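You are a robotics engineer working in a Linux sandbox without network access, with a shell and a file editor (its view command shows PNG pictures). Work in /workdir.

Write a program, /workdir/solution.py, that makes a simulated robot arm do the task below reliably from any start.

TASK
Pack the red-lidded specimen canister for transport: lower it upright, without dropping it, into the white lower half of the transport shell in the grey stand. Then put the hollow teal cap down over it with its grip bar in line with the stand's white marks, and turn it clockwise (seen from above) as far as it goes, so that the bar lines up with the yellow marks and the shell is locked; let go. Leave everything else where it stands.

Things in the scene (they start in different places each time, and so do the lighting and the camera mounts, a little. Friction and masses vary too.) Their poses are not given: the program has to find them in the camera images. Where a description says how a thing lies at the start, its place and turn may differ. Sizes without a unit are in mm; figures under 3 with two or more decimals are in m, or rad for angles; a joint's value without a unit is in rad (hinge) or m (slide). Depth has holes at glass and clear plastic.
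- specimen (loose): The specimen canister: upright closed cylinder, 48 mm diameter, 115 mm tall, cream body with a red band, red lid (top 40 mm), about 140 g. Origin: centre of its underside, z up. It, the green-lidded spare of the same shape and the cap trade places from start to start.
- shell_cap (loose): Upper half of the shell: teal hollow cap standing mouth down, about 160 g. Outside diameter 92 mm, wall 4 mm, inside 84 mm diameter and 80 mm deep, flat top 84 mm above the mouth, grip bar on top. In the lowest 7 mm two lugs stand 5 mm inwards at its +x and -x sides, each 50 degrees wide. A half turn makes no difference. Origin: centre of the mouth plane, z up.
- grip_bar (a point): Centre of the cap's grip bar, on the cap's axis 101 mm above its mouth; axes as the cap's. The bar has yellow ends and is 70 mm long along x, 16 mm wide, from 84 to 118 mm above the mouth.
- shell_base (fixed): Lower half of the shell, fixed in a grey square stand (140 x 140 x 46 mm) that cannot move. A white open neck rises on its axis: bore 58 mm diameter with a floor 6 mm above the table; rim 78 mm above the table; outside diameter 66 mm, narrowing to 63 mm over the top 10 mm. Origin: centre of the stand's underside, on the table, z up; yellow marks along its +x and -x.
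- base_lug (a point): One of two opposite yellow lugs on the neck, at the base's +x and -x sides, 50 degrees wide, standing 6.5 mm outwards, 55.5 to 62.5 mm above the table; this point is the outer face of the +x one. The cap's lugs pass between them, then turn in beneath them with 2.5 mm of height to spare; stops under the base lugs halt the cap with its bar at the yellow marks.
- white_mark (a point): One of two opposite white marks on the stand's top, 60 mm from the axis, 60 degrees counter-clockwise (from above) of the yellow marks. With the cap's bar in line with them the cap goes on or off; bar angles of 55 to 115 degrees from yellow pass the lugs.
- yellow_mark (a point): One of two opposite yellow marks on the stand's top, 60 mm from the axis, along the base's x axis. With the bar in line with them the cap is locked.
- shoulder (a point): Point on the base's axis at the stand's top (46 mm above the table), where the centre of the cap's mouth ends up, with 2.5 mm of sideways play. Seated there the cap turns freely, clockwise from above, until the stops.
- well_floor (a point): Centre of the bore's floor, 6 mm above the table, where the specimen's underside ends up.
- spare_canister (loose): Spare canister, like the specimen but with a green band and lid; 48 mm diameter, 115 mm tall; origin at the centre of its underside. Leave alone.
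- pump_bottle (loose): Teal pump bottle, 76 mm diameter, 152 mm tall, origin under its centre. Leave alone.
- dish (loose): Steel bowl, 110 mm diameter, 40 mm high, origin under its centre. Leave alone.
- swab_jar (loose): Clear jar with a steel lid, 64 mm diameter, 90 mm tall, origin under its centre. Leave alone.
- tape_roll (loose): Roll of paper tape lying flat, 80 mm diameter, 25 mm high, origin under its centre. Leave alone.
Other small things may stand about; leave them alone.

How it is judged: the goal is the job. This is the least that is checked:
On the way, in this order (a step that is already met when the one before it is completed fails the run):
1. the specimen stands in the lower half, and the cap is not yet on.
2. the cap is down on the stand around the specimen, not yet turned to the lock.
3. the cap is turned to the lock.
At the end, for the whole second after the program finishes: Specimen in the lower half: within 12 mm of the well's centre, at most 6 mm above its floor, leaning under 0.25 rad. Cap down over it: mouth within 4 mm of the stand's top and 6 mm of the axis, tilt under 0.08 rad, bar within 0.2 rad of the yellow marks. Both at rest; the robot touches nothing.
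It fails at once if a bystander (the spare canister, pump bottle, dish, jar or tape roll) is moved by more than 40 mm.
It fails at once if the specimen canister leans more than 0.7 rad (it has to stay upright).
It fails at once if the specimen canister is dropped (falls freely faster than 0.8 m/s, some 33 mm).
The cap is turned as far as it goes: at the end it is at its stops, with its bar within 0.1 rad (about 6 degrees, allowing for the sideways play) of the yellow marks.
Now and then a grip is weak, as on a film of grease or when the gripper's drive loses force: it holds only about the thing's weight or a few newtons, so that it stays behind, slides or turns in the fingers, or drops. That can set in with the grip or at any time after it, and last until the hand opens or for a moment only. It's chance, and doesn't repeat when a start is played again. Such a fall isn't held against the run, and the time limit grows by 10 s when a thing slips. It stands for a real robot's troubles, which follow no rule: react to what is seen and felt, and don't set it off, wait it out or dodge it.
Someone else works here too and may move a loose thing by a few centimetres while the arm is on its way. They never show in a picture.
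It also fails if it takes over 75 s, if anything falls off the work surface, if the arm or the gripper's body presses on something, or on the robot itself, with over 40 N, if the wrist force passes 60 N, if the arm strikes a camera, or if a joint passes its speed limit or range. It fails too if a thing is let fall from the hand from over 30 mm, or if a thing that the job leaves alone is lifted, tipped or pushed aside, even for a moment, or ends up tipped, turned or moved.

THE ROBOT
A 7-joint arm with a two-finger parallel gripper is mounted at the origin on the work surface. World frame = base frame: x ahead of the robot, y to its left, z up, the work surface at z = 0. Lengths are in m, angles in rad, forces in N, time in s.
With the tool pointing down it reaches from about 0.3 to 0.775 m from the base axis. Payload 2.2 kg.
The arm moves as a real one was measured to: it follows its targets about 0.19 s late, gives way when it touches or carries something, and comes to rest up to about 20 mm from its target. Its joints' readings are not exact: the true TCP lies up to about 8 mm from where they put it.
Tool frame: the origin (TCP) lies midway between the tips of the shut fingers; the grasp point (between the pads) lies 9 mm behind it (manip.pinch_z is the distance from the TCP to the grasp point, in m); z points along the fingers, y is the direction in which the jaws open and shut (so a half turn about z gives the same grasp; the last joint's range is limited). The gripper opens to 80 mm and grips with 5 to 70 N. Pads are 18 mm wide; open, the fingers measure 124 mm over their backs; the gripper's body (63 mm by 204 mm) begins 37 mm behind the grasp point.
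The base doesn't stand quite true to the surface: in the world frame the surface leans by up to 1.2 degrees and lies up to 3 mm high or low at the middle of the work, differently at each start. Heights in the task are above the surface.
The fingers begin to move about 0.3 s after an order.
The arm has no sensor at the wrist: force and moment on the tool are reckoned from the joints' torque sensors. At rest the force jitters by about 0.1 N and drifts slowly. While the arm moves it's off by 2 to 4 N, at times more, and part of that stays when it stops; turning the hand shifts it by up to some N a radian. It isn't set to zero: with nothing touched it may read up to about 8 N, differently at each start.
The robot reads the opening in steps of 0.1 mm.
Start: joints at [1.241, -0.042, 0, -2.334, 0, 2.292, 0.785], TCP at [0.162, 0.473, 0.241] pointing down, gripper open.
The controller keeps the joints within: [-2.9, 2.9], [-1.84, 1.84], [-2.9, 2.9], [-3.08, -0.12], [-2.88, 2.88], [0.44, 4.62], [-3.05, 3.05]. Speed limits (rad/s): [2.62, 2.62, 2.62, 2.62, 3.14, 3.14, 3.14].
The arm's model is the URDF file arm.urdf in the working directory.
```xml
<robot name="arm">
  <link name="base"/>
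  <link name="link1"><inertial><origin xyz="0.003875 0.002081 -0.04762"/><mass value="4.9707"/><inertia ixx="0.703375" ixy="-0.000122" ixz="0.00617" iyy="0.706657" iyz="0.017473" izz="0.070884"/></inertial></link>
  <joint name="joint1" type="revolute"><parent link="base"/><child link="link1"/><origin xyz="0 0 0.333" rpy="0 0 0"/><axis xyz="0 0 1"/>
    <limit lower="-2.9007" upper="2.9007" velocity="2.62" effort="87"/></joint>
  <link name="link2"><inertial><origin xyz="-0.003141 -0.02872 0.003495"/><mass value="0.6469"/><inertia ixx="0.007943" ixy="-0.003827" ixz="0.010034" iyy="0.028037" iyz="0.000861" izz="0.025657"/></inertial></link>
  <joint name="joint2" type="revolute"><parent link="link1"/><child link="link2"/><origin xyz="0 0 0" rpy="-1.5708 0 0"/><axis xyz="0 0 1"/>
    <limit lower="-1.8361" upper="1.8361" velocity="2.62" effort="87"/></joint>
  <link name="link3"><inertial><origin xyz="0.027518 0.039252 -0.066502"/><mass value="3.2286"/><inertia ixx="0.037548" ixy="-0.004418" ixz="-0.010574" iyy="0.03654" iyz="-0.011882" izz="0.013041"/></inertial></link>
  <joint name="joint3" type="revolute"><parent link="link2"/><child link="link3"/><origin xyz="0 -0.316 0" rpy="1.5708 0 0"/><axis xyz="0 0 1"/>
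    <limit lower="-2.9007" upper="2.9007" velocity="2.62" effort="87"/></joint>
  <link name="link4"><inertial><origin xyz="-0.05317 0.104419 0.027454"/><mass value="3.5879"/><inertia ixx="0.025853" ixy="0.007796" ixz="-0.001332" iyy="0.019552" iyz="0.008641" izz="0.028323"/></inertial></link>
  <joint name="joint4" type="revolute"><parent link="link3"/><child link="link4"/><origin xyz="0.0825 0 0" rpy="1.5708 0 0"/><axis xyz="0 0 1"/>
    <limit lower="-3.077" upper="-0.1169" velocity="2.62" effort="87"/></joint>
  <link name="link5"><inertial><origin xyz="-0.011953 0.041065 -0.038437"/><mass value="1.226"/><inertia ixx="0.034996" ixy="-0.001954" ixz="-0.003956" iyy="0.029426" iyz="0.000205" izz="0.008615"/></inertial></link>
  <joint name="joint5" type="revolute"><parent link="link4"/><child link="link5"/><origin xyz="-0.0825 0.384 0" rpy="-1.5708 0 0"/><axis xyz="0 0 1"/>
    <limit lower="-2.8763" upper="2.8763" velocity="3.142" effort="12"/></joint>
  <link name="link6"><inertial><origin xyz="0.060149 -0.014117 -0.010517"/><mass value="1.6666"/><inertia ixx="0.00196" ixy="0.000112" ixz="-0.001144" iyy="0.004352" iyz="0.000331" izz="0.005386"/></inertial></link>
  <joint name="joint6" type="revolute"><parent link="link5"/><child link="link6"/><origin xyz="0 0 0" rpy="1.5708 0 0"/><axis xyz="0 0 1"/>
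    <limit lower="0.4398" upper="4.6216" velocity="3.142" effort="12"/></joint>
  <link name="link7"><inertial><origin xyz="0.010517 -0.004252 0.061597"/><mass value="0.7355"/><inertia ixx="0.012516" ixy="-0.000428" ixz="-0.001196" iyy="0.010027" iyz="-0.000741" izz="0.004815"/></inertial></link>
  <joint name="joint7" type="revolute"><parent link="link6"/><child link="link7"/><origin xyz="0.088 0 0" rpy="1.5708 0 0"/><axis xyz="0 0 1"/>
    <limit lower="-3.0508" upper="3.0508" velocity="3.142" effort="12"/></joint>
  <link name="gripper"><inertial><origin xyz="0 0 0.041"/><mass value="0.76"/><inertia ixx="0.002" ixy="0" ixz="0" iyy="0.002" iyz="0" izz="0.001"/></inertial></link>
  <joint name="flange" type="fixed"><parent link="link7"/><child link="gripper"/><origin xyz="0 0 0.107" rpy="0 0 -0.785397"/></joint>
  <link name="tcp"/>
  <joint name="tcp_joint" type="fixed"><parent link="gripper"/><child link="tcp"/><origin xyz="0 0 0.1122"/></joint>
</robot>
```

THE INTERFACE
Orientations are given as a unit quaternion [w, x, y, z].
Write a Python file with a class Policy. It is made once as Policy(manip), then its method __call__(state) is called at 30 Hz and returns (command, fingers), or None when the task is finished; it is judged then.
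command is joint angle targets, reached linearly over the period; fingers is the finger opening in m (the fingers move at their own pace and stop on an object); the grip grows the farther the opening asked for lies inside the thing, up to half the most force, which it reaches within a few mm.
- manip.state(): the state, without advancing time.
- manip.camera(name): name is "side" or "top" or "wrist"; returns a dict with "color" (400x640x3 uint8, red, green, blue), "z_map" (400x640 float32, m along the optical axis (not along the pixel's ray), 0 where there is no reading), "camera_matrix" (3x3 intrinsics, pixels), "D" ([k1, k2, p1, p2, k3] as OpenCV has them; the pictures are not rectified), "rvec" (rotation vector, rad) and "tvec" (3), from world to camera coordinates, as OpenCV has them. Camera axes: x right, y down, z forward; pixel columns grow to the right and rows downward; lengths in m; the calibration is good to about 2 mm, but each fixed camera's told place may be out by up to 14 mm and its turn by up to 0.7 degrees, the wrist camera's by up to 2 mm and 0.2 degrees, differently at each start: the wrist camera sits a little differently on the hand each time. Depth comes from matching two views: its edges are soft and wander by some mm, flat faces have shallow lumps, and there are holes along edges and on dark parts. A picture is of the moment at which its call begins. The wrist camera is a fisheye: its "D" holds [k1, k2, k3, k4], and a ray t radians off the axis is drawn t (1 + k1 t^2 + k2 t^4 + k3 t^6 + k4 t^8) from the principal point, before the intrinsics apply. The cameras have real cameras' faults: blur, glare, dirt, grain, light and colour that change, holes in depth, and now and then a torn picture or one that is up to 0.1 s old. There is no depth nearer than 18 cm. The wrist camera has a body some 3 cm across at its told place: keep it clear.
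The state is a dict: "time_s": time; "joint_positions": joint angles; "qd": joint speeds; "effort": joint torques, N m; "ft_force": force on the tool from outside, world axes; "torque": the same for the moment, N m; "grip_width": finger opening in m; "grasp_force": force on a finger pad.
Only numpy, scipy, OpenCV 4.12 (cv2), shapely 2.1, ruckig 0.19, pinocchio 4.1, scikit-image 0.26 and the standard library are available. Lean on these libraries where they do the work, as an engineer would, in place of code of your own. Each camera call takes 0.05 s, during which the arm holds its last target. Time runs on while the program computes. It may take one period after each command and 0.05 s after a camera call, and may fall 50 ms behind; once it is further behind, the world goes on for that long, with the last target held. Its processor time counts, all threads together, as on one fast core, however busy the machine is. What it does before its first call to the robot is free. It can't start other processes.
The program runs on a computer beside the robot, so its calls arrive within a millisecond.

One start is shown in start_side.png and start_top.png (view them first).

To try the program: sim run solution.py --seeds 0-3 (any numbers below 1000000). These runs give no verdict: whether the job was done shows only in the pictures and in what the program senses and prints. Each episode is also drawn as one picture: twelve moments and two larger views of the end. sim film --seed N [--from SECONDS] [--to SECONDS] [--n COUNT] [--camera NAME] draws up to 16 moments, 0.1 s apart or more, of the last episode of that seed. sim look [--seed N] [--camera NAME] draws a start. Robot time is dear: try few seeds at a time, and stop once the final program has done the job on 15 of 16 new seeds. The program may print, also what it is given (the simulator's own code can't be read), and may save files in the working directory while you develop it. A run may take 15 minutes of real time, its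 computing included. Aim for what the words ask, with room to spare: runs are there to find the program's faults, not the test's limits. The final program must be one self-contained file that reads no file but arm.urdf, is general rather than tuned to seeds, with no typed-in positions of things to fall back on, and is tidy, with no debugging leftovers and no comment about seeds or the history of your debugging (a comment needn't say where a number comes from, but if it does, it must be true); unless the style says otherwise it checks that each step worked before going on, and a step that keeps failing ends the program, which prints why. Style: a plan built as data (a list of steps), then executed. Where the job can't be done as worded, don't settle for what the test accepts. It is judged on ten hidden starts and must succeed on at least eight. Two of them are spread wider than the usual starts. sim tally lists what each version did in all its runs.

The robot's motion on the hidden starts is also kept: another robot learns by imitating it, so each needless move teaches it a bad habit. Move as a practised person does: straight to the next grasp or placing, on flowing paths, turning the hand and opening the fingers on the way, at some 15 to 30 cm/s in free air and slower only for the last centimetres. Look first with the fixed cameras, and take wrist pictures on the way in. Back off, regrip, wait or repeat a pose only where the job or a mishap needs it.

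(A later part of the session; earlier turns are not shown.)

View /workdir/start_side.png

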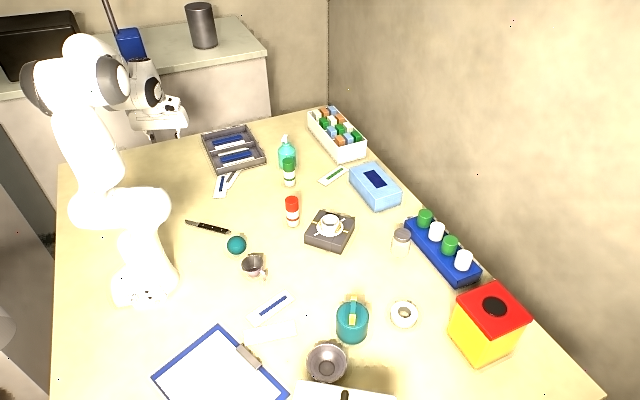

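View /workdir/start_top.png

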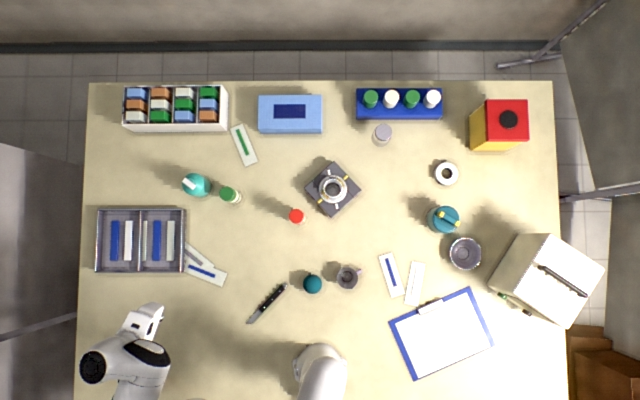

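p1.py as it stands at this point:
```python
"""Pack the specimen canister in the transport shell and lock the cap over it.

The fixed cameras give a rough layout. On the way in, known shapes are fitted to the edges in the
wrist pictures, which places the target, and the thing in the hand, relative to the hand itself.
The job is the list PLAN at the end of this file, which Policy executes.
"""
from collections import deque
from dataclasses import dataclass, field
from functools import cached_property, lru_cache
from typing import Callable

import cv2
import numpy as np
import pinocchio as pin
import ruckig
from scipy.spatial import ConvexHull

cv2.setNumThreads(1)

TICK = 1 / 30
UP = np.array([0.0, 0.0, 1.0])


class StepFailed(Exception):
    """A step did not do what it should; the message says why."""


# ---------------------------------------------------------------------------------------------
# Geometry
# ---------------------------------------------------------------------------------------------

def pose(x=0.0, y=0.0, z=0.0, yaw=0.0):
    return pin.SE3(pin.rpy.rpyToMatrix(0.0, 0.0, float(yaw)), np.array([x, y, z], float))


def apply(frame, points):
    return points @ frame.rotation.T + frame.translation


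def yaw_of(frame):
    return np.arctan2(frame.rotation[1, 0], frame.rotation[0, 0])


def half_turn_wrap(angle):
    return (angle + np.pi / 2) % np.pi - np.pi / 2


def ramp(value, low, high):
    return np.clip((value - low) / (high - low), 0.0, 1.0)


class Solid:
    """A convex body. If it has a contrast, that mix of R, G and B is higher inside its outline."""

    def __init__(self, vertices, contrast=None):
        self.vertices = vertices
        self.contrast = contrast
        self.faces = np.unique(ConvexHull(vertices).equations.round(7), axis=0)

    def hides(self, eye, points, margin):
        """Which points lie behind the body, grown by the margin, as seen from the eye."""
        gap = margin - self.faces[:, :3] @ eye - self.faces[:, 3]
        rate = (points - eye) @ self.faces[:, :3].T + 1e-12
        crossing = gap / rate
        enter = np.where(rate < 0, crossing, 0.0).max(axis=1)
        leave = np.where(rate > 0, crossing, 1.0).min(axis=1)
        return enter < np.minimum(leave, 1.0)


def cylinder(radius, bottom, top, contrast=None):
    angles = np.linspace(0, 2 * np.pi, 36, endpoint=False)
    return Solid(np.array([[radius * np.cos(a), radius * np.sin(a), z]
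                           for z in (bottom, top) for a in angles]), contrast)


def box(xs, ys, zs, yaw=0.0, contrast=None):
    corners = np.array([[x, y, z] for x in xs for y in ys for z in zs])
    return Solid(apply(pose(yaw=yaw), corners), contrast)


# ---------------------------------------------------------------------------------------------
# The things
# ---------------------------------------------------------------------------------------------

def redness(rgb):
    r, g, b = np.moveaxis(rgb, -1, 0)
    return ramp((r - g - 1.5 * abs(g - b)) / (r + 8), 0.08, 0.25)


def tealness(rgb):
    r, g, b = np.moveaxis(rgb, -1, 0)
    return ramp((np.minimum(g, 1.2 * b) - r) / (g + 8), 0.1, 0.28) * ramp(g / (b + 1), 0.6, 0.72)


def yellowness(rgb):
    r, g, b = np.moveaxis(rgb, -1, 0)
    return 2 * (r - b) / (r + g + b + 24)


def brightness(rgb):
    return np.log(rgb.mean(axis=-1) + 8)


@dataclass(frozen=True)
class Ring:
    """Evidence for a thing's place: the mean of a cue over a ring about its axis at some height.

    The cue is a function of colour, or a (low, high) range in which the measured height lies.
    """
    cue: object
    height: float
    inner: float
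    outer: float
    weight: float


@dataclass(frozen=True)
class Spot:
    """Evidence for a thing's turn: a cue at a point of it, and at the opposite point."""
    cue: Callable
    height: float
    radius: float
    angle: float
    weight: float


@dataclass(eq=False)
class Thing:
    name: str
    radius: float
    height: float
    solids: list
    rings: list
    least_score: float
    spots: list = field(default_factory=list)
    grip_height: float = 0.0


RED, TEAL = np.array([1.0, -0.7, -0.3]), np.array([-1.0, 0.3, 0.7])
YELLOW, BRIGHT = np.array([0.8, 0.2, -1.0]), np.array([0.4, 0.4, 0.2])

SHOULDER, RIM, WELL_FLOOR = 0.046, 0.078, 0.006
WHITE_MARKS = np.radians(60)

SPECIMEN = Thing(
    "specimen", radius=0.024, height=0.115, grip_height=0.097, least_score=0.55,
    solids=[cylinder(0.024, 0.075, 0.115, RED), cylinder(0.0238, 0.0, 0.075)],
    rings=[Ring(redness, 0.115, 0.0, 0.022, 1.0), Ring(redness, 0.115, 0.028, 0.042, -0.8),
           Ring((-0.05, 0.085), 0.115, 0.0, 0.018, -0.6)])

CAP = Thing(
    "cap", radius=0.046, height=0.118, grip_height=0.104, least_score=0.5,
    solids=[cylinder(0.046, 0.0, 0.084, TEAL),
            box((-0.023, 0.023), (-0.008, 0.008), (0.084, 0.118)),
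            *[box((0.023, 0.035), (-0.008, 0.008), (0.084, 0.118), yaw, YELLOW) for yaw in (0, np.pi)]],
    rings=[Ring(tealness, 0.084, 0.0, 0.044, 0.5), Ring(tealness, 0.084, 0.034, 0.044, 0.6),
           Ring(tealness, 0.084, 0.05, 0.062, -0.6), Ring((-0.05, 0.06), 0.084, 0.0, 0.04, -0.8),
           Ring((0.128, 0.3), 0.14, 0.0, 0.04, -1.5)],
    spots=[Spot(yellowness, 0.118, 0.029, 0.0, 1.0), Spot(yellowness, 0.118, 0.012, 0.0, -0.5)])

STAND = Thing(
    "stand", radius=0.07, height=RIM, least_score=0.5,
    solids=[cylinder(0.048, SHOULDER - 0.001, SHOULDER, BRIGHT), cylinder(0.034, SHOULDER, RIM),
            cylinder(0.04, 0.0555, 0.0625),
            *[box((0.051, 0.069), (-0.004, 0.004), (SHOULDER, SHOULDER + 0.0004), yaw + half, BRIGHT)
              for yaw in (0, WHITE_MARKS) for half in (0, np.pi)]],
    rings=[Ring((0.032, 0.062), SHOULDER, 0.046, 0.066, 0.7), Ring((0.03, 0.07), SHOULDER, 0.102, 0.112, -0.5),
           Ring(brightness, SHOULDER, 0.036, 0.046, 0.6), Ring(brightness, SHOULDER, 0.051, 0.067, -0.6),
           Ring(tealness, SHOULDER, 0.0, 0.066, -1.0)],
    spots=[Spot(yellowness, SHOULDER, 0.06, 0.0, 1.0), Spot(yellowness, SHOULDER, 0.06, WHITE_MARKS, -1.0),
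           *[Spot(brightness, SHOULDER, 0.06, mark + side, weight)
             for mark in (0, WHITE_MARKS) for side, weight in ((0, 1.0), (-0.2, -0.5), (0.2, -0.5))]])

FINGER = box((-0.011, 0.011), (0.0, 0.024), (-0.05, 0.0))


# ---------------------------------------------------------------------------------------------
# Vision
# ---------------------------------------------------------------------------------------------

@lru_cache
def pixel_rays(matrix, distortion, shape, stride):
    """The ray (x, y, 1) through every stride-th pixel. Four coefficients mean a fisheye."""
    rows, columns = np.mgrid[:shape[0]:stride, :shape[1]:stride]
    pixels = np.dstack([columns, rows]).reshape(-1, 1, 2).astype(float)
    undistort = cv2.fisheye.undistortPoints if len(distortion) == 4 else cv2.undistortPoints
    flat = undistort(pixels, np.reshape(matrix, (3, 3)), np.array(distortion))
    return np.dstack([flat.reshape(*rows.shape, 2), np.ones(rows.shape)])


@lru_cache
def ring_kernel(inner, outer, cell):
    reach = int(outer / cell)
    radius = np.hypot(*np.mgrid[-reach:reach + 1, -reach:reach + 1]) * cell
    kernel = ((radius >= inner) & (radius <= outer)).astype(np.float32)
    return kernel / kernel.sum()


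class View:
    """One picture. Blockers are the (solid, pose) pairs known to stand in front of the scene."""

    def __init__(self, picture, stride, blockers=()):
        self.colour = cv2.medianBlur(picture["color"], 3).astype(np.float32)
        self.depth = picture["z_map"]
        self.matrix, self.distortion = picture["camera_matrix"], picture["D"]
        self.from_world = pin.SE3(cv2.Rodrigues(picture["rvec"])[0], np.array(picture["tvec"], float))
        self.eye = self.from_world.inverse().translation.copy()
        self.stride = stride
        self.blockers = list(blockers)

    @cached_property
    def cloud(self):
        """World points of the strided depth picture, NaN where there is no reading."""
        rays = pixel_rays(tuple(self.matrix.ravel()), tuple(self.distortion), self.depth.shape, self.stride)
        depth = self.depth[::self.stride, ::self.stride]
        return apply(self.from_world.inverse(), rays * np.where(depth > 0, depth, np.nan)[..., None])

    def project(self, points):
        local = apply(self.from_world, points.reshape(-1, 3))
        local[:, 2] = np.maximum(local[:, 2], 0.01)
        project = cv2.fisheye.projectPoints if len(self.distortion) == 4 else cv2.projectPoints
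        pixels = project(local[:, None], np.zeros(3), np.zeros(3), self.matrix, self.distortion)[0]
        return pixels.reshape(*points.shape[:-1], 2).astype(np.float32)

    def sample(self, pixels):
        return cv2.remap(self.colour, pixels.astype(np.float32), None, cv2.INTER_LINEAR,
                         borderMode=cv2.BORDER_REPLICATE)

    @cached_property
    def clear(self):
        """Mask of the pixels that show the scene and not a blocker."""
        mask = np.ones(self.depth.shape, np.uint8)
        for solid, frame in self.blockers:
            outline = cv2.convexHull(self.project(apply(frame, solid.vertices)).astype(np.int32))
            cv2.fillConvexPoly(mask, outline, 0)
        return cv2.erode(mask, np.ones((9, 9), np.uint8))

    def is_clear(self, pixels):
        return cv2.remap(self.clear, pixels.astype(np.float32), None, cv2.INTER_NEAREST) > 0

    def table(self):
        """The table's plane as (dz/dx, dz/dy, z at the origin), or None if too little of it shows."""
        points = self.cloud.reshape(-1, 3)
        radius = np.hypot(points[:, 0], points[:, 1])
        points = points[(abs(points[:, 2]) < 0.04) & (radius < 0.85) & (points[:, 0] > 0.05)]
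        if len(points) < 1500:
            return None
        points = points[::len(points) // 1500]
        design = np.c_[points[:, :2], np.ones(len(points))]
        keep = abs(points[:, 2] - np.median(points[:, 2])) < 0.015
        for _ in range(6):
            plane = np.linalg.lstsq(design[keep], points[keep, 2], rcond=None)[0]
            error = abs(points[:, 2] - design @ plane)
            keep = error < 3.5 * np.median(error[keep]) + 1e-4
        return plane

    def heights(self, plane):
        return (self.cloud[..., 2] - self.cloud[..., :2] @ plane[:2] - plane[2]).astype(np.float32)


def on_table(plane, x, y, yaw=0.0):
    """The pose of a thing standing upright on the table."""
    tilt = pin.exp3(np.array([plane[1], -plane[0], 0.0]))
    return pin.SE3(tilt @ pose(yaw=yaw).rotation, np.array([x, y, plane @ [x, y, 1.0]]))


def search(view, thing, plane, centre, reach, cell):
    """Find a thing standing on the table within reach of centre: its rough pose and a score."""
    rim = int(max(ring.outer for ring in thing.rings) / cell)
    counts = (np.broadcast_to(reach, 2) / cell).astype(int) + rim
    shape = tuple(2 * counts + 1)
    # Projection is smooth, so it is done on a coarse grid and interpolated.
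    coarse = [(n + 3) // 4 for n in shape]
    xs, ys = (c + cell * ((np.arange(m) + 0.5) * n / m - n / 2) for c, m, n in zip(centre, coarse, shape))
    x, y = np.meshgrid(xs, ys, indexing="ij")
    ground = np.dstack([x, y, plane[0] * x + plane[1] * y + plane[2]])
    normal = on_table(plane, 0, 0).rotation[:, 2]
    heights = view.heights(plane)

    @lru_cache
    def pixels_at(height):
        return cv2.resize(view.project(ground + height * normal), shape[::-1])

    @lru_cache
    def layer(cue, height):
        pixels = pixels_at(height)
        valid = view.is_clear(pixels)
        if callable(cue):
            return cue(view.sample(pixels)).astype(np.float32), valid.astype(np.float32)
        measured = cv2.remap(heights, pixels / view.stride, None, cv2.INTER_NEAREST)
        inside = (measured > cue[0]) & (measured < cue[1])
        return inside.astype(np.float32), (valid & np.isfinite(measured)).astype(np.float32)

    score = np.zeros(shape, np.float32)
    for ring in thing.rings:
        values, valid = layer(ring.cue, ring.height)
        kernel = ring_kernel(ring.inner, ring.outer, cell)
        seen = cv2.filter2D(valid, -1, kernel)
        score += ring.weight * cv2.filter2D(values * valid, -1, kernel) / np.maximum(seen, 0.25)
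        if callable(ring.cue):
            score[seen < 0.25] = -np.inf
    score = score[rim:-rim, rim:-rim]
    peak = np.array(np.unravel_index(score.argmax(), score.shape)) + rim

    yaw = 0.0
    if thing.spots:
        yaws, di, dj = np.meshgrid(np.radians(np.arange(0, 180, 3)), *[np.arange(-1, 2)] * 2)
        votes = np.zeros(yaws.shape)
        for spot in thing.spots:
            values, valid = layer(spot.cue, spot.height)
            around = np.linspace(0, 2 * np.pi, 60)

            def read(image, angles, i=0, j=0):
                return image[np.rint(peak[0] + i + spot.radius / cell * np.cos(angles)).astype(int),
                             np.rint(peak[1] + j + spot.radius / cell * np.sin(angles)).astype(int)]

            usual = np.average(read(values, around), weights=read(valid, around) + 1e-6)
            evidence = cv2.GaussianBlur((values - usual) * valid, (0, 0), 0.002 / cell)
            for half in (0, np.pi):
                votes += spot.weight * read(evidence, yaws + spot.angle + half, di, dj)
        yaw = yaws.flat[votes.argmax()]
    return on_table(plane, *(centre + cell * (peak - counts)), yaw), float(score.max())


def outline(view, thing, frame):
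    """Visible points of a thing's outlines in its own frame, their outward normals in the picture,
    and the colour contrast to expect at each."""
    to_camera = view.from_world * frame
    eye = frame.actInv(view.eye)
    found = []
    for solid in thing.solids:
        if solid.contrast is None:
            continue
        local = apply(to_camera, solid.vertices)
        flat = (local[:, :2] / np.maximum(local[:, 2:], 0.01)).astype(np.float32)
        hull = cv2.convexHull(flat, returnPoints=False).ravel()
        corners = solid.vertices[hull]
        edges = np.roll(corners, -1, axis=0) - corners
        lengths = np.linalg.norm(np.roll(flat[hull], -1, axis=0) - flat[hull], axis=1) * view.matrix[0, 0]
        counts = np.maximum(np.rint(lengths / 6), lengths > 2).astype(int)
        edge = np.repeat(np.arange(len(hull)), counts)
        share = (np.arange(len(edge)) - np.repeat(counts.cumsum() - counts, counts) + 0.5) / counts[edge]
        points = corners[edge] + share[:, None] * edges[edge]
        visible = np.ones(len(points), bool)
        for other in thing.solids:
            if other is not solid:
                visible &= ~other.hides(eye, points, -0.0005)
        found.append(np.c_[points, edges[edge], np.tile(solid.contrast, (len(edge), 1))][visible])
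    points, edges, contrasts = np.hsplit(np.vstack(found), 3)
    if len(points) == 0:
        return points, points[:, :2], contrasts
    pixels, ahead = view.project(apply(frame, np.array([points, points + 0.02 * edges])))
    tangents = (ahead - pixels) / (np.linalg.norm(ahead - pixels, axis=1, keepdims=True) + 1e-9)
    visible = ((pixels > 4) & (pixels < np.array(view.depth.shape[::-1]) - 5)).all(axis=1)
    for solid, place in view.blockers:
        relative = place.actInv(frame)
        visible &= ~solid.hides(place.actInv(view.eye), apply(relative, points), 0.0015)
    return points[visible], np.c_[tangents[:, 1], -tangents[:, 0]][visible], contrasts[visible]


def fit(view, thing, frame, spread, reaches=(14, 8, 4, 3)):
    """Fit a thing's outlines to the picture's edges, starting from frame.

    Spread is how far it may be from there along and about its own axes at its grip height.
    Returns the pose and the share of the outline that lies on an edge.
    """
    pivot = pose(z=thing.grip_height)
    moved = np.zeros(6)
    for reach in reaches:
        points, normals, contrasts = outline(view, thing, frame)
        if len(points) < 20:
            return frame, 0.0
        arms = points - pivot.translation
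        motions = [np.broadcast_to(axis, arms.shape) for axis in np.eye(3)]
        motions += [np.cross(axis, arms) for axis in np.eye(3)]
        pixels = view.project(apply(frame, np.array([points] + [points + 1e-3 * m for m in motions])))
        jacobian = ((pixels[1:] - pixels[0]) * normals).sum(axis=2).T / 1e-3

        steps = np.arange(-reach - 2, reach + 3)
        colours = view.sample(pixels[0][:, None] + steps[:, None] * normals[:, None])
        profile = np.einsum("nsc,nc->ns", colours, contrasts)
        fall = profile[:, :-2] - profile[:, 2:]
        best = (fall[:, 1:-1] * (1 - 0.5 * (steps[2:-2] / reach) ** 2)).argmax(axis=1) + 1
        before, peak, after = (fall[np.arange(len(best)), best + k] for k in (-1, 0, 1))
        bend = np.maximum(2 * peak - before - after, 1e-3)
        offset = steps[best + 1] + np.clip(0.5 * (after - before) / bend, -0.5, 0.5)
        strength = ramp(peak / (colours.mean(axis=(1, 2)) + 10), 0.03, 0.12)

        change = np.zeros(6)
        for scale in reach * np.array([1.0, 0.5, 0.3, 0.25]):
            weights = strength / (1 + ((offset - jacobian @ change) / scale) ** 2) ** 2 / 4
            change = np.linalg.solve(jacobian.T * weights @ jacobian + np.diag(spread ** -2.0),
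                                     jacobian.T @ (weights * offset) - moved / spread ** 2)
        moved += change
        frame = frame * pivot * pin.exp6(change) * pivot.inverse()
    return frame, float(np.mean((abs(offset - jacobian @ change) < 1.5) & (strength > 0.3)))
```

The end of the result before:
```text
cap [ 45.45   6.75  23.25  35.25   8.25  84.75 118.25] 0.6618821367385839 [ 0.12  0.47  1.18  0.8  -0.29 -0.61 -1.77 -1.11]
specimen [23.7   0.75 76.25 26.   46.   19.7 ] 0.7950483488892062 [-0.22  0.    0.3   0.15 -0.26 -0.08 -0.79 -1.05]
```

```bash
cd /workdir; cat > cal2.py <<'E'
exec(open('cal.py').read().split('for mk,x')[0])
th=spec(np.array([23.7,.75,76.25,26,46,19.7]));th.solids.pop(1)
for (f,q),(v,_) in zip(sc(th),V[th]):
    e=f.actInv(v.eye)[:2];e/=np.linalg.norm(e);z=np.arange(0,.1,.0005);P=np.c_[np.tile(e*.0237,(len(z),1)),z]
    c=v.sample(v.project(apply(f,P))[None])[0]@RED;r=c>(c.min()+np.median(c[-20:]))/2*.8;print(z[1:][r[1:]!=r[:-1]]*1e3)
E
python3 cal2.py
```

```text
[28.  45.  76.5]
[29.  43.5 76.5]
[24.5 44.  73.5]
[28.  44.  75.5]
[26.5 44.  75. ]
[28.5 45.5 77. ]
[23.5 47.  75.5]
[29.  45.5 77.5]
```

```bash
cd /workdir; python3 - <<'E'
s=open('p1.py').read()
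s=s.replace('''def cylinder(radius, bottom, top, contrast=None):
    angles = np.linspace(0, 2 * np.pi, 36, endpoint=False)
    return Solid(np.array([[radius * np.cos(a), radius * np.sin(a), z]
                           for z in (bottom, top) for a in angles]), contrast)
''','''def cylinder(radius, bottom, top, contrast=None, rounding=0.0):
    """An upright cylinder whose top edge may be rounded."""
    profile = {(radius, bottom), (radius, top - rounding),
               (radius - 0.3 * rounding, top - 0.3 * rounding), (radius - rounding, top)}
    angles = np.linspace(0, 2 * np.pi, 36, endpoint=False)
    return Solid(np.array([[r * np.cos(a), r * np.sin(a), z] for r, z in profile for a in angles]), contrast)
''')
s=s.replace("solids=[cylinder(0.024, 0.075, 0.115, RED), cylinder(0.0238, 0.0, 0.075)],","solids=[cylinder(0.0237, 0.076, 0.115, RED, rounding=0.001), cylinder(0.0237, 0.0285, 0.0448, RED),\n            cylinder(0.0235, 0.0, 0.076)],")
s=s.replace("cylinder(0.046, 0.0, 0.084, TEAL)","cylinder(0.0455, 0.0, 0.084, TEAL, rounding=0.0065)")
s=s.replace("*[box((0.023, 0.035), (-0.008, 0.008), (0.084, 0.118), yaw, YELLOW) for yaw in (0, np.pi)]],","*[box((0.0232, 0.0353), (-0.0083, 0.0083), (0.0845, 0.1183), yaw, YELLOW)\n              for yaw in (0, np.pi)]],")
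open('p1.py','w').write(s)
E
cat > p2.py <<'E'


class Track:
    """Where a thing is: the median of its last three wrist sightings, or else a rough guess."""

    def __init__(self, frame):
        self.guess = np.r_[frame.translation, yaw_of(frame)]
        self.sightings = deque(maxlen=3)
        self.seen_at = -np.inf

    @property
    def place(self):
        """x, y, z and yaw."""
        if len(self.sightings) == 3:
            return np.median(self.sightings, axis=0)
        return self.sightings[-1] if self.sightings else self.guess

    def add(self, frame, time):
        yaw = self.place[3]
        self.sightings.append(np.r_[frame.translation, yaw + half_turn_wrap(yaw_of(frame) - yaw)])
        self.seen_at = time

    def forget(self):
        self.guess = self.place
        self.sightings.clear()

    def doubt(self, time):
        """How far the last two sightings lie apart; infinite if there are no two fresh ones."""
        if len(self.sightings) < 2 or time - self.seen_at > 0.6:
            return np.inf
        return np.linalg.norm((self.sightings[-1] - self.sightings[-2])[:2])


# ---------------------------------------------------------------------------------------------
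# The arm
# ---------------------------------------------------------------------------------------------

class Profile:
    """A jerk-limited motion of some coordinates whose goal may change at any time."""

    def __init__(self, start, speed, acceleration, jerk):
        self.planner = ruckig.Ruckig(len(start))
        self.request = ruckig.InputParameter(len(start))
        self.request.synchronization = ruckig.Synchronization.Phase
        self.request.max_acceleration, self.request.max_jerk = acceleration, jerk
        self.goal, self.speed = np.array(start), np.array(speed)
        self.reset(start)

    def reset(self, position):
        self.position = np.array(position, float)
        self.velocity = self.acceleration = np.zeros(len(position))
        self.goal = self.position.copy()
        self.path, self.elapsed = None, 0.0

    def aim(self, goal, speed=None):
        goal = np.atleast_1d(goal).astype(float)
        speed = self.speed if speed is None else np.atleast_1d(speed)
        if abs(goal - self.goal).max() < 1e-4 and np.array_equal(speed, self.speed):
            return
        request, path = self.request, ruckig.Trajectory(len(goal))
        request.current_position, request.current_velocity = self.position, self.velocity
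        request.current_acceleration = self.acceleration
        request.target_position, request.max_velocity = goal, speed
        try:
            self.planner.calculate(request, path)
        except ruckig.RuckigError:
            return  # A degenerate state: stay on the old path until the next call.
        self.goal, self.speed, self.path, self.elapsed = goal, speed, path, 0.0

    def advance(self, duration):
        if self.path is not None:
            self.elapsed += duration
            self.position, self.velocity, self.acceleration = map(np.array, self.path.at_time(self.elapsed))

    @property
    def time_left(self):
        return 0.0 if self.path is None else max(self.path.duration - self.elapsed, 0.0)


class Arm:
    """Makes the hand follow three profiles: sweep (x, y, yaw), lift (z) and tilt.

    The arm's own servo is a soft spring with sticky joints, so the targets sent to it are offset
    by what that spring must stretch to supply the torque that the motion needs.
    """
    JOINT_STIFFNESS = np.diag([40.0, 30, 50, 25, 35, 25, 10])
    JOINT_DAMPING = np.diag([4.0, 6, 5, 5, 3, 2, 1])
    FLANGE_STIFFNESS = np.array([400.0] * 3 + [15.0] * 3)
    FLANGE_DAMPING = np.array([37.0] * 3 + [2.0] * 3)
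    FRICTION = np.array([1.1, 1.35, 0.7, 0.97, 0.8, 0.86, 0.47])
    ROTOR_INERTIA = np.diag([0.3, 0.3, 0.2, 0.2, 0.1, 0.1, 0.05])
    MOST_BIAS = np.array([2.0, 4.0, 1.5, 2.5, 0.8, 0.8, 0.25])
    DELAY = 0.082
    MOVING = [0, 1, 3, 4, 5, 6]
    DOWN = pin.rpy.rpyToMatrix(np.pi, 0.0, 0.0)

    def __init__(self):
        self.model = pin.buildModelFromUrdf("arm.urdf")
        self.data = self.model.createData()
        self.tcp, self.flange = self.model.getFrameId("tcp"), self.model.getFrameId("gripper")
        self.sweep = Profile([0.0] * 3, [0.28, 0.28, 1.5], [0.7, 0.7, 4.0], [3.5, 3.5, 20.0])
        self.lift = Profile([0.0], [0.2], [0.7], [4.0])
        self.tilt = Profile([0.0] * 2, [0.15] * 2, [0.5] * 2, [2.0] * 2)
        self.bias = np.zeros(7)
        self.load = 0.0

    def start(self, state):
        self.q_wanted, self.v_wanted = state["joint_positions"].copy(), np.zeros(7)
        self.clock = state["time_s"]
        self.history = deque([(self.clock, self.q_wanted, self.v_wanted)], maxlen=12)
        hand = self.fk(self.q_wanted)
        self.sweep.reset([*hand.translation[:2], yaw_of(hand)])
        self.lift.reset(hand.translation[2:])
        self.sense(state)

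    def fk(self, q):
        pin.framesForwardKinematics(self.model, self.data, q)
        return self.data.oMf[self.tcp].copy()

    def jacobian(self, q, frame):
        return pin.computeFrameJacobian(self.model, self.data, q, frame, pin.LOCAL_WORLD_ALIGNED).copy()

    @staticmethod
    def can_turn_to(xy, yaw):
        """Whether the last joint's range allows this yaw of the hand at this place."""
        return abs(np.pi / 4 + np.arctan2(xy[1], xy[0]) - yaw) < 2.85

    def sense(self, state):
        """Take in a state: where the hand is, and how far it is held back from where it should be."""
        self.q, self.v, self.time = state["joint_positions"], state["qd"], state["time_s"]
        times, *series = map(np.array, zip(*self.history))
        q_due, v_due = (np.array([np.interp(self.time - self.DELAY, times, column) for column in s.T])
                        for s in series)
        self.q_error, self.v_error = q_due - self.q, v_due - self.v
        self.hand, due = self.fk(self.q), self.fk(q_due)
        self.held_back = self.hand.translation - due.translation
        self.turn_held_back = pin.log3(self.hand.rotation @ due.rotation.T)[2]

    def command(self, lead):
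        """Joint targets for the end of this period, plus a lead if they will be held after it."""
        step = max(self.time + TICK + lead - self.clock, 1e-3)
        self.clock += step
        for profile in (self.sweep, self.lift, self.tilt):
            profile.advance(step)
        x, y, yaw = self.sweep.position
        rotation = pin.exp3(np.r_[self.tilt.position, 0.0]) @ pose(yaw=yaw).rotation @ self.DOWN
        q = self.q_wanted.copy()
        for _ in range(3):
            hand, jacobian = self.fk(q), self.jacobian(q, self.tcp)[:, self.MOVING]
            inverse = np.linalg.solve(jacobian.T @ jacobian + 1e-4 * np.eye(6), jacobian.T)
            q[self.MOVING] += inverse @ np.r_[np.r_[x, y, self.lift.position] - hand.translation,
                                              pin.log3(rotation @ hand.rotation.T)]
        v = np.zeros(7)
        v[self.MOVING] = inverse @ np.r_[self.sweep.velocity[:2], self.lift.velocity,
                                         self.tilt.velocity, self.sweep.velocity[2]]
        acceleration = (v - self.v_wanted) / step
        self.q_wanted, self.v_wanted = q, v
        self.history.append((self.clock, q, v))

        jacobian = self.jacobian(self.q, self.flange)
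        stiffness = self.JOINT_STIFFNESS + jacobian.T * self.FLANGE_STIFFNESS @ jacobian
        damping = self.JOINT_DAMPING + jacobian.T * self.FLANGE_DAMPING @ jacobian
        mass = np.triu(pin.crba(self.model, self.data, self.q))
        mass = mass + np.triu(mass, 1).T + self.ROTOR_INERTIA
        self.bias = np.clip(self.bias + 4.5 * TICK * stiffness @ np.clip(self.q_error, -0.004, 0.004),
                            -self.MOST_BIAS, self.MOST_BIAS)
        heading = np.tanh((v + 6 * (self.q_error + 0.04 * self.v_error)) / 0.005)
        torque = (mass @ acceleration + damping @ v + 0.8 * self.FRICTION * heading + self.bias
                  + jacobian[2] * self.load + stiffness @ (0.6 * self.q_error + 0.035 * self.v_error))
        return np.clip(q + np.linalg.solve(stiffness, torque),
                       self.model.lowerPositionLimit + 0.02, self.model.upperPositionLimit - 0.02)


# ---------------------------------------------------------------------------------------------
# The robot: what it knows, and the skills that the steps are made of
# ---------------------------------------------------------------------------------------------

WORK_CENTRE, WORK_REACH = np.array([0.5, 0.0]), (0.28, 0.56)
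FULLY_OPEN = 0.08
SWEEP_SPEED, LIFT_SPEED, TURN_SPEED = 0.28, 0.18, 1.5
HEADROOM = 0.02
STANDING = np.array([0.02, 0.02, 0.003, 1e-4, 1e-4, 0.2])
IN_HAND = np.array([0.003, 0.003, 0.01, 0.01, 0.01, 0.03])


def disc(centre, radius, height):
    """Obstacle points (x, y, height) that stand for an upright cylinder."""
    angles = np.linspace(0, 2 * np.pi, 24, endpoint=False)
    return np.array([[centre[0] + r * np.cos(a), centre[1] + r * np.sin(a), height]
                     for r in (radius / 2, radius) for a in angles])


@dataclass
class Approach:
    """A move that ends by coming straight down on a thing.

    goal() gives the hand's final position and yaw from the latest sightings. Each gate is a height
    above the goal and the misalignment allowed to pass it. The last slow_from is done at slow_speed,
    and the thing is watched down to watch_to.
    """
    thing: Thing
    goal: Callable
    gates: list
    watch_to: float
    slow_from: float
    slow_speed: float


class Robot:
    def __init__(self, manip):
        self.manip = manip
        self.arm = Arm()
        self.state = None
        self.opening = FULLY_OPEN
        self.planes = deque(maxlen=5)
        self.tracks = {}
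        self.clutter = np.zeros((0, 3))
        self.held = None
        self.grip = self.first_grip = self.grip_width = None
        self.grips = deque(maxlen=3)
        self.look_due, self.looked_at = False, -np.inf

    def sense(self, state):
        if self.state is None:
            self.arm.start(state)
        self.state = state
        self.arm.sense(state)

    def command(self):
        return self.arm.command(lead=0.025 if self.look_due else 0.0), self.opening

    @property
    def time(self):
        return self.state["time_s"]

    # -- knowing where things are

    @property
    def plane(self):
        """The table's plane near the hand: the median of the recent measurements."""
        here = np.r_[self.arm.hand.translation[:2], 1.0]
        slopes = np.median(self.planes, axis=0)[:2]
        return np.r_[slopes, np.median(np.array(self.planes) @ here) - slopes @ here[:2]]

    @property
    def normal(self):
        return on_table(self.plane, 0, 0).rotation[:, 2].copy()

    def table_at(self, xy):
        return self.plane @ [xy[0], xy[1], 1.0]

    def frame_of(self, thing):
        if thing is self.held:
            return self.arm.hand * self.grip
        x, y, z, yaw = self.tracks[thing].place
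        return pin.SE3(on_table(self.plane, x, y, yaw).rotation, np.array([x, y, z]))

    def in_stand(self, thing):
        """A thing's distance from the stand's axis, its height and its turn from the yellow marks."""
        relative = self.frame_of(STAND).actInv(self.frame_of(thing))
        return (np.linalg.norm(relative.translation[:2]), relative.translation[2],
                half_turn_wrap(yaw_of(relative)))

    def look(self, *things):
        """Take a wrist picture; update the table, the thing in the hand and the things named."""
        self.sense(self.manip.state())
        hand, width, time = self.arm.hand, self.state["grip_width"], self.time
        fingers = [(FINGER, hand * pose(yaw=side) * pose(y=width / 2)) for side in (0, np.pi)]
        view = View(self.manip.camera("wrist"), 4, fingers)
        if self.held:
            self.see_grip(view, hand)
            view.blockers += [(solid, hand * self.grip) for solid in self.held.solids]
        plane = view.table()
        if plane is not None:
            self.planes.append(plane)
        for thing in things:
            self.see(view, thing, self.plane if plane is None else plane, time)
        self.sense(self.manip.state())
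        self.look_due, self.looked_at = False, self.time

    def see_grip(self, view, hand):
        frame, quality = fit(view, self.held, hand * self.grip, IN_HAND)
        if quality > 0.5:
            self.grips.append(pin.log6(self.first_grip.actInv(hand.actInv(frame))).vector)
            self.grip = self.first_grip * pin.exp6(np.median(self.grips, axis=0))

    def see(self, view, thing, plane, time):
        track, quality = self.tracks[thing], 0.0
        if track.sightings:
            frame, quality = fit(view, thing, self.frame_of(thing), STANDING)
        if quality < 0.7:
            rough, score = search(view, thing, plane, track.place[:2], 0.075, 0.003)
            if score > thing.least_score:
                found = fit(view, thing, rough, STANDING)
                if found[1] > quality:
                    frame, quality = found
        if quality > 0.55:
            track.add(frame, time)

    def watch(self, interval, *things):
        """Call once a period: takes a picture at this interval, announcing it a period ahead."""
        if self.look_due:
            self.look(*things)
        else:
            self.look_due = self.time - self.looked_at > interval - 2.5 * TICK

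    # -- keeping clear

    def obstacles(self, without=None):
        """Points (x, y, height above the table) of all that stands about."""
        points = [self.clutter]
        for thing, track in self.tracks.items():
            if thing is not self.held and thing is not without:
                radius = 0.04 if thing is STAND else thing.radius
                raised = max(track.place[2] - self.table_at(track.place), 0.0)
                points.append(disc(track.place, radius, thing.height + raised))
        return np.vstack(points)

    def path_heights(self, goal):
        """Distances along the straight way to goal, and the least height of the TCP at each."""
        here = self.arm.sweep.position[:2]
        way = goal[:2] - here
        distances = np.arange(0.0, np.linalg.norm(way) + 0.01, 0.01)
        way = way / (np.linalg.norm(way) + 1e-9)
        points = self.obstacles()
        along, across = np.array([way, [-way[1], way[0]]]) @ (points[:, :2] - here).T
        near = (abs(across) < 0.14) & (along > -0.14) & (along < distances[-1] + 0.14)
        along, across, heights = along[near], across[near], points[near, 2]
        ranges = np.hypot(along - distances[:, None], across)
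        parts = [(0.125, -0.046, True), (self.state["grip_width"] / 2 + 0.045, 0.0, True)]
        if self.held:
            parts.append((self.held.radius + 0.03, self.grip.translation[2], along > 0))
        least = np.max([np.where((ranges < radius) & counts, heights, 0.0).max(axis=1, initial=0.0) + hang
                        for radius, hang, counts in parts], axis=0)
        return distances, least + HEADROOM + max(self.table_at(here), self.table_at(goal))

    def clearance(self, thing, tip, yaw, opening):
        """The least sideways gap between the hand, down at tip, and anything but the thing itself."""
        points = self.obstacles(without=thing)
        local = (points[:, :2] - tip[:2]) @ pose(yaw=yaw).rotation[:2, :2]
        above = points[:, 2] - (tip[2] - self.table_at(tip))
        gap = np.inf
        for centre, half, underside in (((0, 0), (0.011, opening / 2 + 0.022), 0.0),
                                        ((0, 0), (0.032, 0.102), 0.046),
                                        ((0.065, 0.01), (0.035, 0.035), 0.07)):
            beyond = abs(local[above > underside - 0.012] - centre) - half
            outside = np.linalg.norm(np.maximum(beyond, 0), axis=1) + np.minimum(beyond.max(axis=1), 0)
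            gap = min(gap, outside.min(initial=np.inf))
        return gap

    def cost_of(self, thing, tip, yaw, opening):
        """What speaks against this yaw: turning the hand, and far more so, a tight fit."""
        if not self.arm.can_turn_to(tip, yaw):
            return np.inf
        tightness = max(0.035 - self.clearance(thing, tip, yaw, opening), 0.0)
        return abs(yaw - self.arm.sweep.position[2]) + 5000 * tightness ** 2

    # -- moving

    def approach(self, move):
        """Rise, cross and come down in one motion. Yields the height above the goal each period;
        the caller decides when it has arrived."""
        arm, track = self.arm, self.tracks[move.thing]
        track.forget()
        speed, passed, deadline = None, 0, None
        while True:
            goal, yaw = move.goal()
            here = arm.sweep.position[:2]
            gap, distance = arm.lift.position[0] - goal[2], np.linalg.norm(goal[:2] - here)
            normal = self.normal
            on_axis = goal[:2] + normal[:2] * np.clip(gap - 0.015, 0.0, move.gates[0][0])
            distances, least = self.path_heights(goal)
            arm.tilt.aim([-normal[1], normal[0]])

            if speed is None and (distance < 0.012 or
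                                  (least < arm.lift.position[0] + HEADROOM / 2 + 0.6 * distances).all()):
                share = np.maximum(abs(goal[:2] - here) / max(distance, 1e-6), 0.4)
                speed = np.r_[SWEEP_SPEED * share, TURN_SPEED]
            if speed is not None:
                arm.sweep.aim([*on_axis, yaw], speed)

            error = max(np.linalg.norm(on_axis - here) + 0.04 * abs(yaw - arm.sweep.position[2]),
                        np.linalg.norm(arm.held_back[:2]), track.doubt(self.time) / 2)
            while passed < len(move.gates) and gap < move.gates[passed][0] - 0.008 and error < 0.008:
                passed += 1
            height = max([gate for gate, allowed in move.gates[passed:] if error > allowed], default=0.0)
            height += goal[2]
            if not passed and distance > 0.012:
                height = max(height + 0.6 * min(distance, 0.1), least.max() if distance > 0.03 else 0.0)
            slow = height < arm.lift.position[0] and gap < move.slow_from + 0.14 * -arm.lift.velocity[0]
            slow = slow or (arm.lift.speed[0] == move.slow_speed and gap < move.slow_from + 0.03
                            and height < arm.lift.position[0])
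            arm.lift.aim(height, move.slow_speed if slow else LIFT_SPEED)

            if deadline is None and distance < 0.03:
                deadline = self.time + 7.0
            if deadline is not None and self.time > deadline:
                raise StepFailed(f"could not line up with the {move.thing.name}")
            yield arm.hand.translation[2] - goal[2]
            if distance < 0.16 and gap > move.watch_to and speed is not None:
                self.watch(0.15, move.thing)
            elif self.held:
                self.watch(0.3)
            else:
                self.look_due = False

    def wait(self, done, timeout):
        """Let time pass until done() is true; returns whether it came true."""
        self.look_due = False
        deadline = self.time + timeout
        while not done():
            if self.time > deadline:
                return False
            yield
        return True

    def take_hold(self, thing, width):
        self.opening = width - 0.014
        gripped = yield from self.wait(lambda: self.state["grasp_force"] > 15 and
                                       self.state["grip_width"] < width + 0.003, 1.5)
        if abs(self.state["grip_width"] - width) > 0.004:
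            raise StepFailed(f"the fingers did not close on the {thing.name}")
        self.grip = self.arm.hand.actInv(self.frame_of(thing))
        self.grip = pose(y=-self.grip.translation[1]) * self.grip
        self.held, self.first_grip, self.grip_width = thing, self.grip, self.state["grip_width"]
        self.grips.extend([np.zeros(6)] * 2)
        self.arm.load = 1.5

    def let_go(self, opening):
        if self.held:
            self.tracks[self.held] = Track(self.frame_of(self.held))
        self.held, self.arm.load, self.opening = None, 0.0, opening
        self.grips.clear()
        free = min(self.state["grip_width"] + 0.008, opening - 0.002)
        if not (yield from self.wait(lambda: self.state["grip_width"] > free, 1.5)):
            raise StepFailed("the fingers did not open")

    def set_down(self, height, yaw_for, gates, watch_to, slow_from):
        """Carry the held thing over the stand and lower it along the axis until it rests."""
        thing, arm = self.held, self.arm

        def goal():
            yaw = yaw_for()
            offset = on_table(self.plane, 0, 0, yaw).rotation @ arm.DOWN @ self.grip.translation
            return self.frame_of(STAND).act(UP * (height - 0.005)) - offset, yaw

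        forces = deque(maxlen=12)
        for gap in self.approach(Approach(STAND, goal, gates, watch_to, slow_from, 0.035)):
            if self.state["grip_width"] < self.grip_width - 0.005:
                raise StepFailed(f"the {thing.name} slipped out of the fingers")
            forces.append(self.state["ft_force"][2])
            pressing = forces[-1] - np.median(forces) > 7 or arm.held_back[2] > 0.003
            if gap < gates[0][0] - 0.008 and arm.lift.velocity[0] <= 0 and pressing or gap < 0.001:
                arm.lift.reset([arm.hand.translation[2] - 0.001])
                break
            yield
        off_axis, reached, _ = self.in_stand(thing)
        if reached > height + 0.005 or off_axis > 0.008:
            raise StepFailed(f"the {thing.name} stopped {1000 * (reached - height):.0f} mm short")


# ---------------------------------------------------------------------------------------------
# The steps
# ---------------------------------------------------------------------------------------------

def survey(robot):
    """Find the three things, and what stands about them, with the fixed cameras."""
    yield
    view = View(robot.manip.camera("top"), 1)
    plane = view.table()
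    if plane is None:
        raise StepFailed("the top camera does not show the table")
    level = np.r_[plane[:2], -plane[:2] @ WORK_CENTRE]
    robot.planes.append(level)
    for thing in (SPECIMEN, CAP, STAND):
        frame, score = search(view, thing, plane, WORK_CENTRE, WORK_REACH, 0.004)
        if score < thing.least_score:
            raise StepFailed(f"the {thing.name} was not found")
        robot.tracks[thing] = Track(on_table(level, *frame.translation[:2], yaw_of(frame)))

    heights = cv2.medianBlur(np.nan_to_num(view.heights(plane)), 3)
    arm_itself = cv2.dilate((heights > 0.22).astype(np.uint8), np.ones((15, 15), np.uint8)) > 0
    xy = view.cloud[..., :2]
    standing = (heights > 0.03) & ~arm_itself & (abs(xy - WORK_CENTRE) < (0.36, 0.7)).all(axis=2)
    points, teal = np.c_[xy[standing], heights[standing]], tealness(view.colour[standing]) > 0.5
    other = np.linalg.norm(points[:, :2], axis=1) > 0.2
    for thing in (SPECIMEN, CAP):
        other &= np.linalg.norm(points[:, :2] - robot.tracks[thing].place[:2], axis=1) > thing.radius + 0.014
    robot.clutter = points[other][::3]
    bottle = points[other & teal & (points[:, 2] > 0.09)]
    if len(bottle) > 30:  # Its thin pump head may be missing from the depth picture.
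        robot.clutter = np.vstack([robot.clutter, disc(np.median(bottle, axis=0), 0.025, 0.152)])
    robot.sense(robot.manip.state())
    robot.arm.clock = robot.time


def pick(robot, thing, grasps):
    """Grip a thing from above. A grasp is (hand's turn from the thing, width, opening, drawback)."""
    arm, track = robot.arm, robot.tracks[thing]
    grasp = chosen_for = None

    def goal():
        nonlocal grasp, chosen_for
        tip = robot.frame_of(thing).act(UP * (thing.grip_height - robot.manip.pinch_z))
        bar = track.place[3] if thing.spots else 0.0
        if grasp is None or np.linalg.norm(tip[:2] - chosen_for) > 0.012:
            options = [(turn + k * np.pi, *rest) for turn, *rest in grasps for k in range(-2, 3)]
            grasp = min(options, key=lambda g: robot.cost_of(thing, tip, bar + g[0], g[2]) + g[3]
                        - (0.5 if g == grasp else 0.0))
            chosen_for, robot.opening = tip[:2], grasp[2]
            move.gates = [(thing.height - thing.grip_height + 0.025, (grasp[2] - grasp[1]) / 4 + 0.001)]
        return tip, bar + grasp[0]

    move = Approach(thing, goal, [], watch_to=0.02, slow_from=0.015, slow_speed=0.08)
    for gap in robot.approach(move):
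        if gap < 0.02 and arm.lift.time_left < 0.2:
            break
        yield
    yield from robot.take_hold(thing, grasp[1])


def load_specimen(robot):
    """Lower the specimen to the floor of the well and let go."""
    tip = robot.frame_of(STAND).act(UP * (WELL_FLOOR + robot.grip.translation[2]))
    yaws = robot.arm.sweep.position[2] + np.radians(np.arange(-120, 121, 10))
    yaw = min(yaws, key=lambda y: robot.cost_of(STAND, tip, y, FULLY_OPEN))
    yield from robot.set_down(WELL_FLOOR, lambda: yaw, gates=[(0.092, 0.002)], watch_to=0.075, slow_from=0.016)
    yield from robot.let_go(0.07)


def seat_cap(robot):
    """Lower the cap over the specimen, bar in line with the white marks, onto the stand."""
    arm, stand = robot.arm, robot.tracks[STAND]
    entry = WHITE_MARKS + np.radians(3)
    bar_in_hand = half_turn_wrap(yaw_of(robot.frame_of(CAP)) - yaw_of(arm.hand))
    first = stand.place[3] + entry - bar_in_hand
    turn = min((k * np.pi for k in range(-3, 4) if arm.can_turn_to(stand.place, first + k * np.pi)
                and arm.can_turn_to(stand.place, first + k * np.pi - entry - 0.1)),
               key=lambda t: abs(first + t - arm.sweep.position[2]))

    def yaw_for():
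        twist = half_turn_wrap(yaw_of(robot.frame_of(CAP)) - yaw_of(arm.hand) - bar_in_hand)
        return stand.place[3] + entry - bar_in_hand - twist + turn

    yield from robot.set_down(SHOULDER, yaw_for, gates=[(0.097, 0.006), (0.047, 0.0012)],
                              watch_to=0.03, slow_from=0.03)


def lock_cap(robot):
    """Turn the cap clockwise until it meets the stops."""
    arm = robot.arm
    x, y, start = arm.sweep.position
    at_marks = start - robot.in_stand(CAP)[2] % np.pi
    torques = deque(maxlen=12)
    while True:
        to_go = arm.sweep.position[2] - at_marks
        arm.sweep.aim([x, y, at_marks - 0.2], [0.1, 0.1, 1.1 if to_go > 0.3 else 0.25])
        yield
        torques.append(robot.state["torque"][2])
        if to_go < 0.15 and (arm.turn_held_back > 0.02 or arm.sweep.time_left == 0):
            break
    arm.sweep.reset([x, y, arm.sweep.position[2] + half_turn_wrap(yaw_of(arm.hand) - arm.sweep.position[2])])
    yield
    robot.look(STAND)
    _, height, turn = robot.in_stand(CAP)
    if abs(turn) > 0.07 or abs(height - SHOULDER) > 0.005:
        raise StepFailed(f"the cap stopped {np.degrees(turn):.0f} degrees from the yellow marks")


def withdraw(robot):
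    """Let go of the cap, rise clear of it and see that it has stayed locked."""
    arm = robot.arm
    yield from robot.let_go(min(robot.grip_width + 0.03, FULLY_OPEN))
    arm.lift.aim(arm.lift.position + 0.065, LIFT_SPEED)
    yield from robot.wait(lambda: arm.lift.time_left == 0, 2.0)
    robot.tracks[CAP].add(robot.frame_of(CAP), robot.time)
    for _ in range(3):
        yield
        robot.look(CAP, STAND)
    print("final", robot.in_stand(CAP))


@dataclass
class Step:
    name: str
    action: Callable
    arguments: tuple = ()


SPECIMEN_GRASPS = [(turn, 0.048, FULLY_OPEN, 0.0) for turn in np.radians(np.arange(0, 180, 7.5))]
CAP_GRASPS = [(0.0, 0.016, 0.054, 0.0), (np.pi / 2, 0.07, FULLY_OPEN, 4.0)]

PLAN = [
    Step("survey the table", survey),
    Step("pick the specimen", pick, (SPECIMEN, SPECIMEN_GRASPS)),
    Step("load the specimen", load_specimen),
    Step("pick the cap", pick, (CAP, CAP_GRASPS)),
    Step("seat the cap", seat_cap),
    Step("lock the cap", lock_cap),
    Step("withdraw", withdraw),
]


class Policy:
    def __init__(self, manip):
        self.robot = Robot(manip)
        self.run = self.execute(PLAN)

    def __call__(self, state):
        self.robot.sense(state)
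        try:
            next(self.run)
        except StopIteration:
            return None
        return self.robot.command()

    def execute(self, plan):
        for step in plan:
            print(f"{self.robot.time:5.1f} s: {step.name}")
            try:
                yield from step.action(self.robot, *step.arguments)
            except StepFailed as failure:
                print(f"Giving up: {failure}")
                return
E
cat > tail.py <<'E'

# ---- development recorder
import pickle as _pk, time as _tm, traceback as _tb, builtins as _bi
_P, _fit = Policy, fit
_REC = dict(log=[], pics=[], fits=[], out=[])
def print(*a):
    _REC['out'].append(' '.join(map(str,a))); _bi.print(*a)
def fit(view, thing, frame, spread, *a, **k):
    r=_fit(view, thing, frame, spread, *a, **k)
    _REC['fits'].append(dict(i=len(_REC['pics'])-1,name=thing.name,start=frame.homogeneous.copy(),T=r[0].homogeneous.copy(),q=r[1],inhand=spread is IN_HAND));return r
class _M:
    def __init__(s,m): s.m=m;s.pinch_z=m.pinch_z;s.state=m.state
    def camera(s,n):
        r=s.p.robot;c=s.m.camera(n);_REC['pics'].append(dict(n=n,c=c,st=r.state,held=r.held and r.held.name,grip=r.held and r.grip.homogeneous.copy()));return c
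class Policy(_P):
    def __init__(s,m):
        w=_M(m);w.p=s;super().__init__(w)
    def __call__(s,st):
        try: r=super().__call__(st)
        except Exception: print(_tb.format_exc());r=None
        R=s.robot;a=R.arm
        if r is not None and st['time_s']<72: _REC['log'].append(dict(st=R.state,cmd=r[0],op=r[1],hb=a.held_back,thb=a.turn_held_back,ref=np.r_[a.sweep.position,a.lift.position],p=a.hand.translation.copy(),bias=a.bias,grip=R.held and R.grip.homogeneous.copy(),tr={k.name:v.place for k,v in R.tracks.items()}))
        else:
            _REC['clutter']=R.clutter;n=f'data/r{int(_tm.time()*1e3)%10**9}.pkl';_pk.dump(_REC,open(n,'wb'));_bi.print(n);return None
        return r
E
cat > go.sh <<'E'
cat p1.py p2.py > solution.py; cat solution.py tail.py > dev.py
sim run dev.py --seeds $1 | tee -a runs.txt | tee last.txt
E
sh go.sh 1-2
```

```text
seed 1: ran (11.17 s, 0.19 s of it while the program computed)
  peaks (forces smoothed over 0.04 s; joint_speed as a share of its limit): {'wrist_N': 10.41, 'joint_speed': 0.27}
  printed:
      0.0 s: survey the table
      0.2 s: pick the specimen
      3.4 s: load the specimen
      6.5 s: pick the cap
      9.8 s: seat the cap
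    Giving up: the cap stopped -44 mm short
    data/r221125530.pkl
seed 2: stopped at 12.91 s: the program stopped with an error, or used up its computing time (12.91 s, 0.23 s of it while the program computed)
  peaks (forces smoothed over 0.04 s; joint_speed as a share of its limit): {'wrist_N': 10.27, 'joint_speed': 0.58}; upsets: ['specimen was moved 19 mm at 2.0 s']
  printed:
    Traceback (most recent call last):
      File "/workdir/dev.py", line 1048, in __call__
        _REC['clutter']=R.clutter;n=f'data/r{int(_tm.time()*1e3)%10**9}.pkl';_pk.dump(_REC,open(n,'wb'));_bi.print(n);return None
                                                                             ~~~~~~~~^^^^^^^^^^^^^^^^^^^
    OSError: [Errno 27] File too large
      0.0 s: survey the table
      0.2 s: pick the specimen
      5.0 s: load the specimen
      9.5 s: pick the cap
     12.9 s: seat the cap
    Giving up: the cap stopped -45 mm short
seed 1 drawn, picture: /workdir/pics/film_14_1.png
seed 2 drawn, picture: /workdir/pics/film_14_2.png
2 run
```

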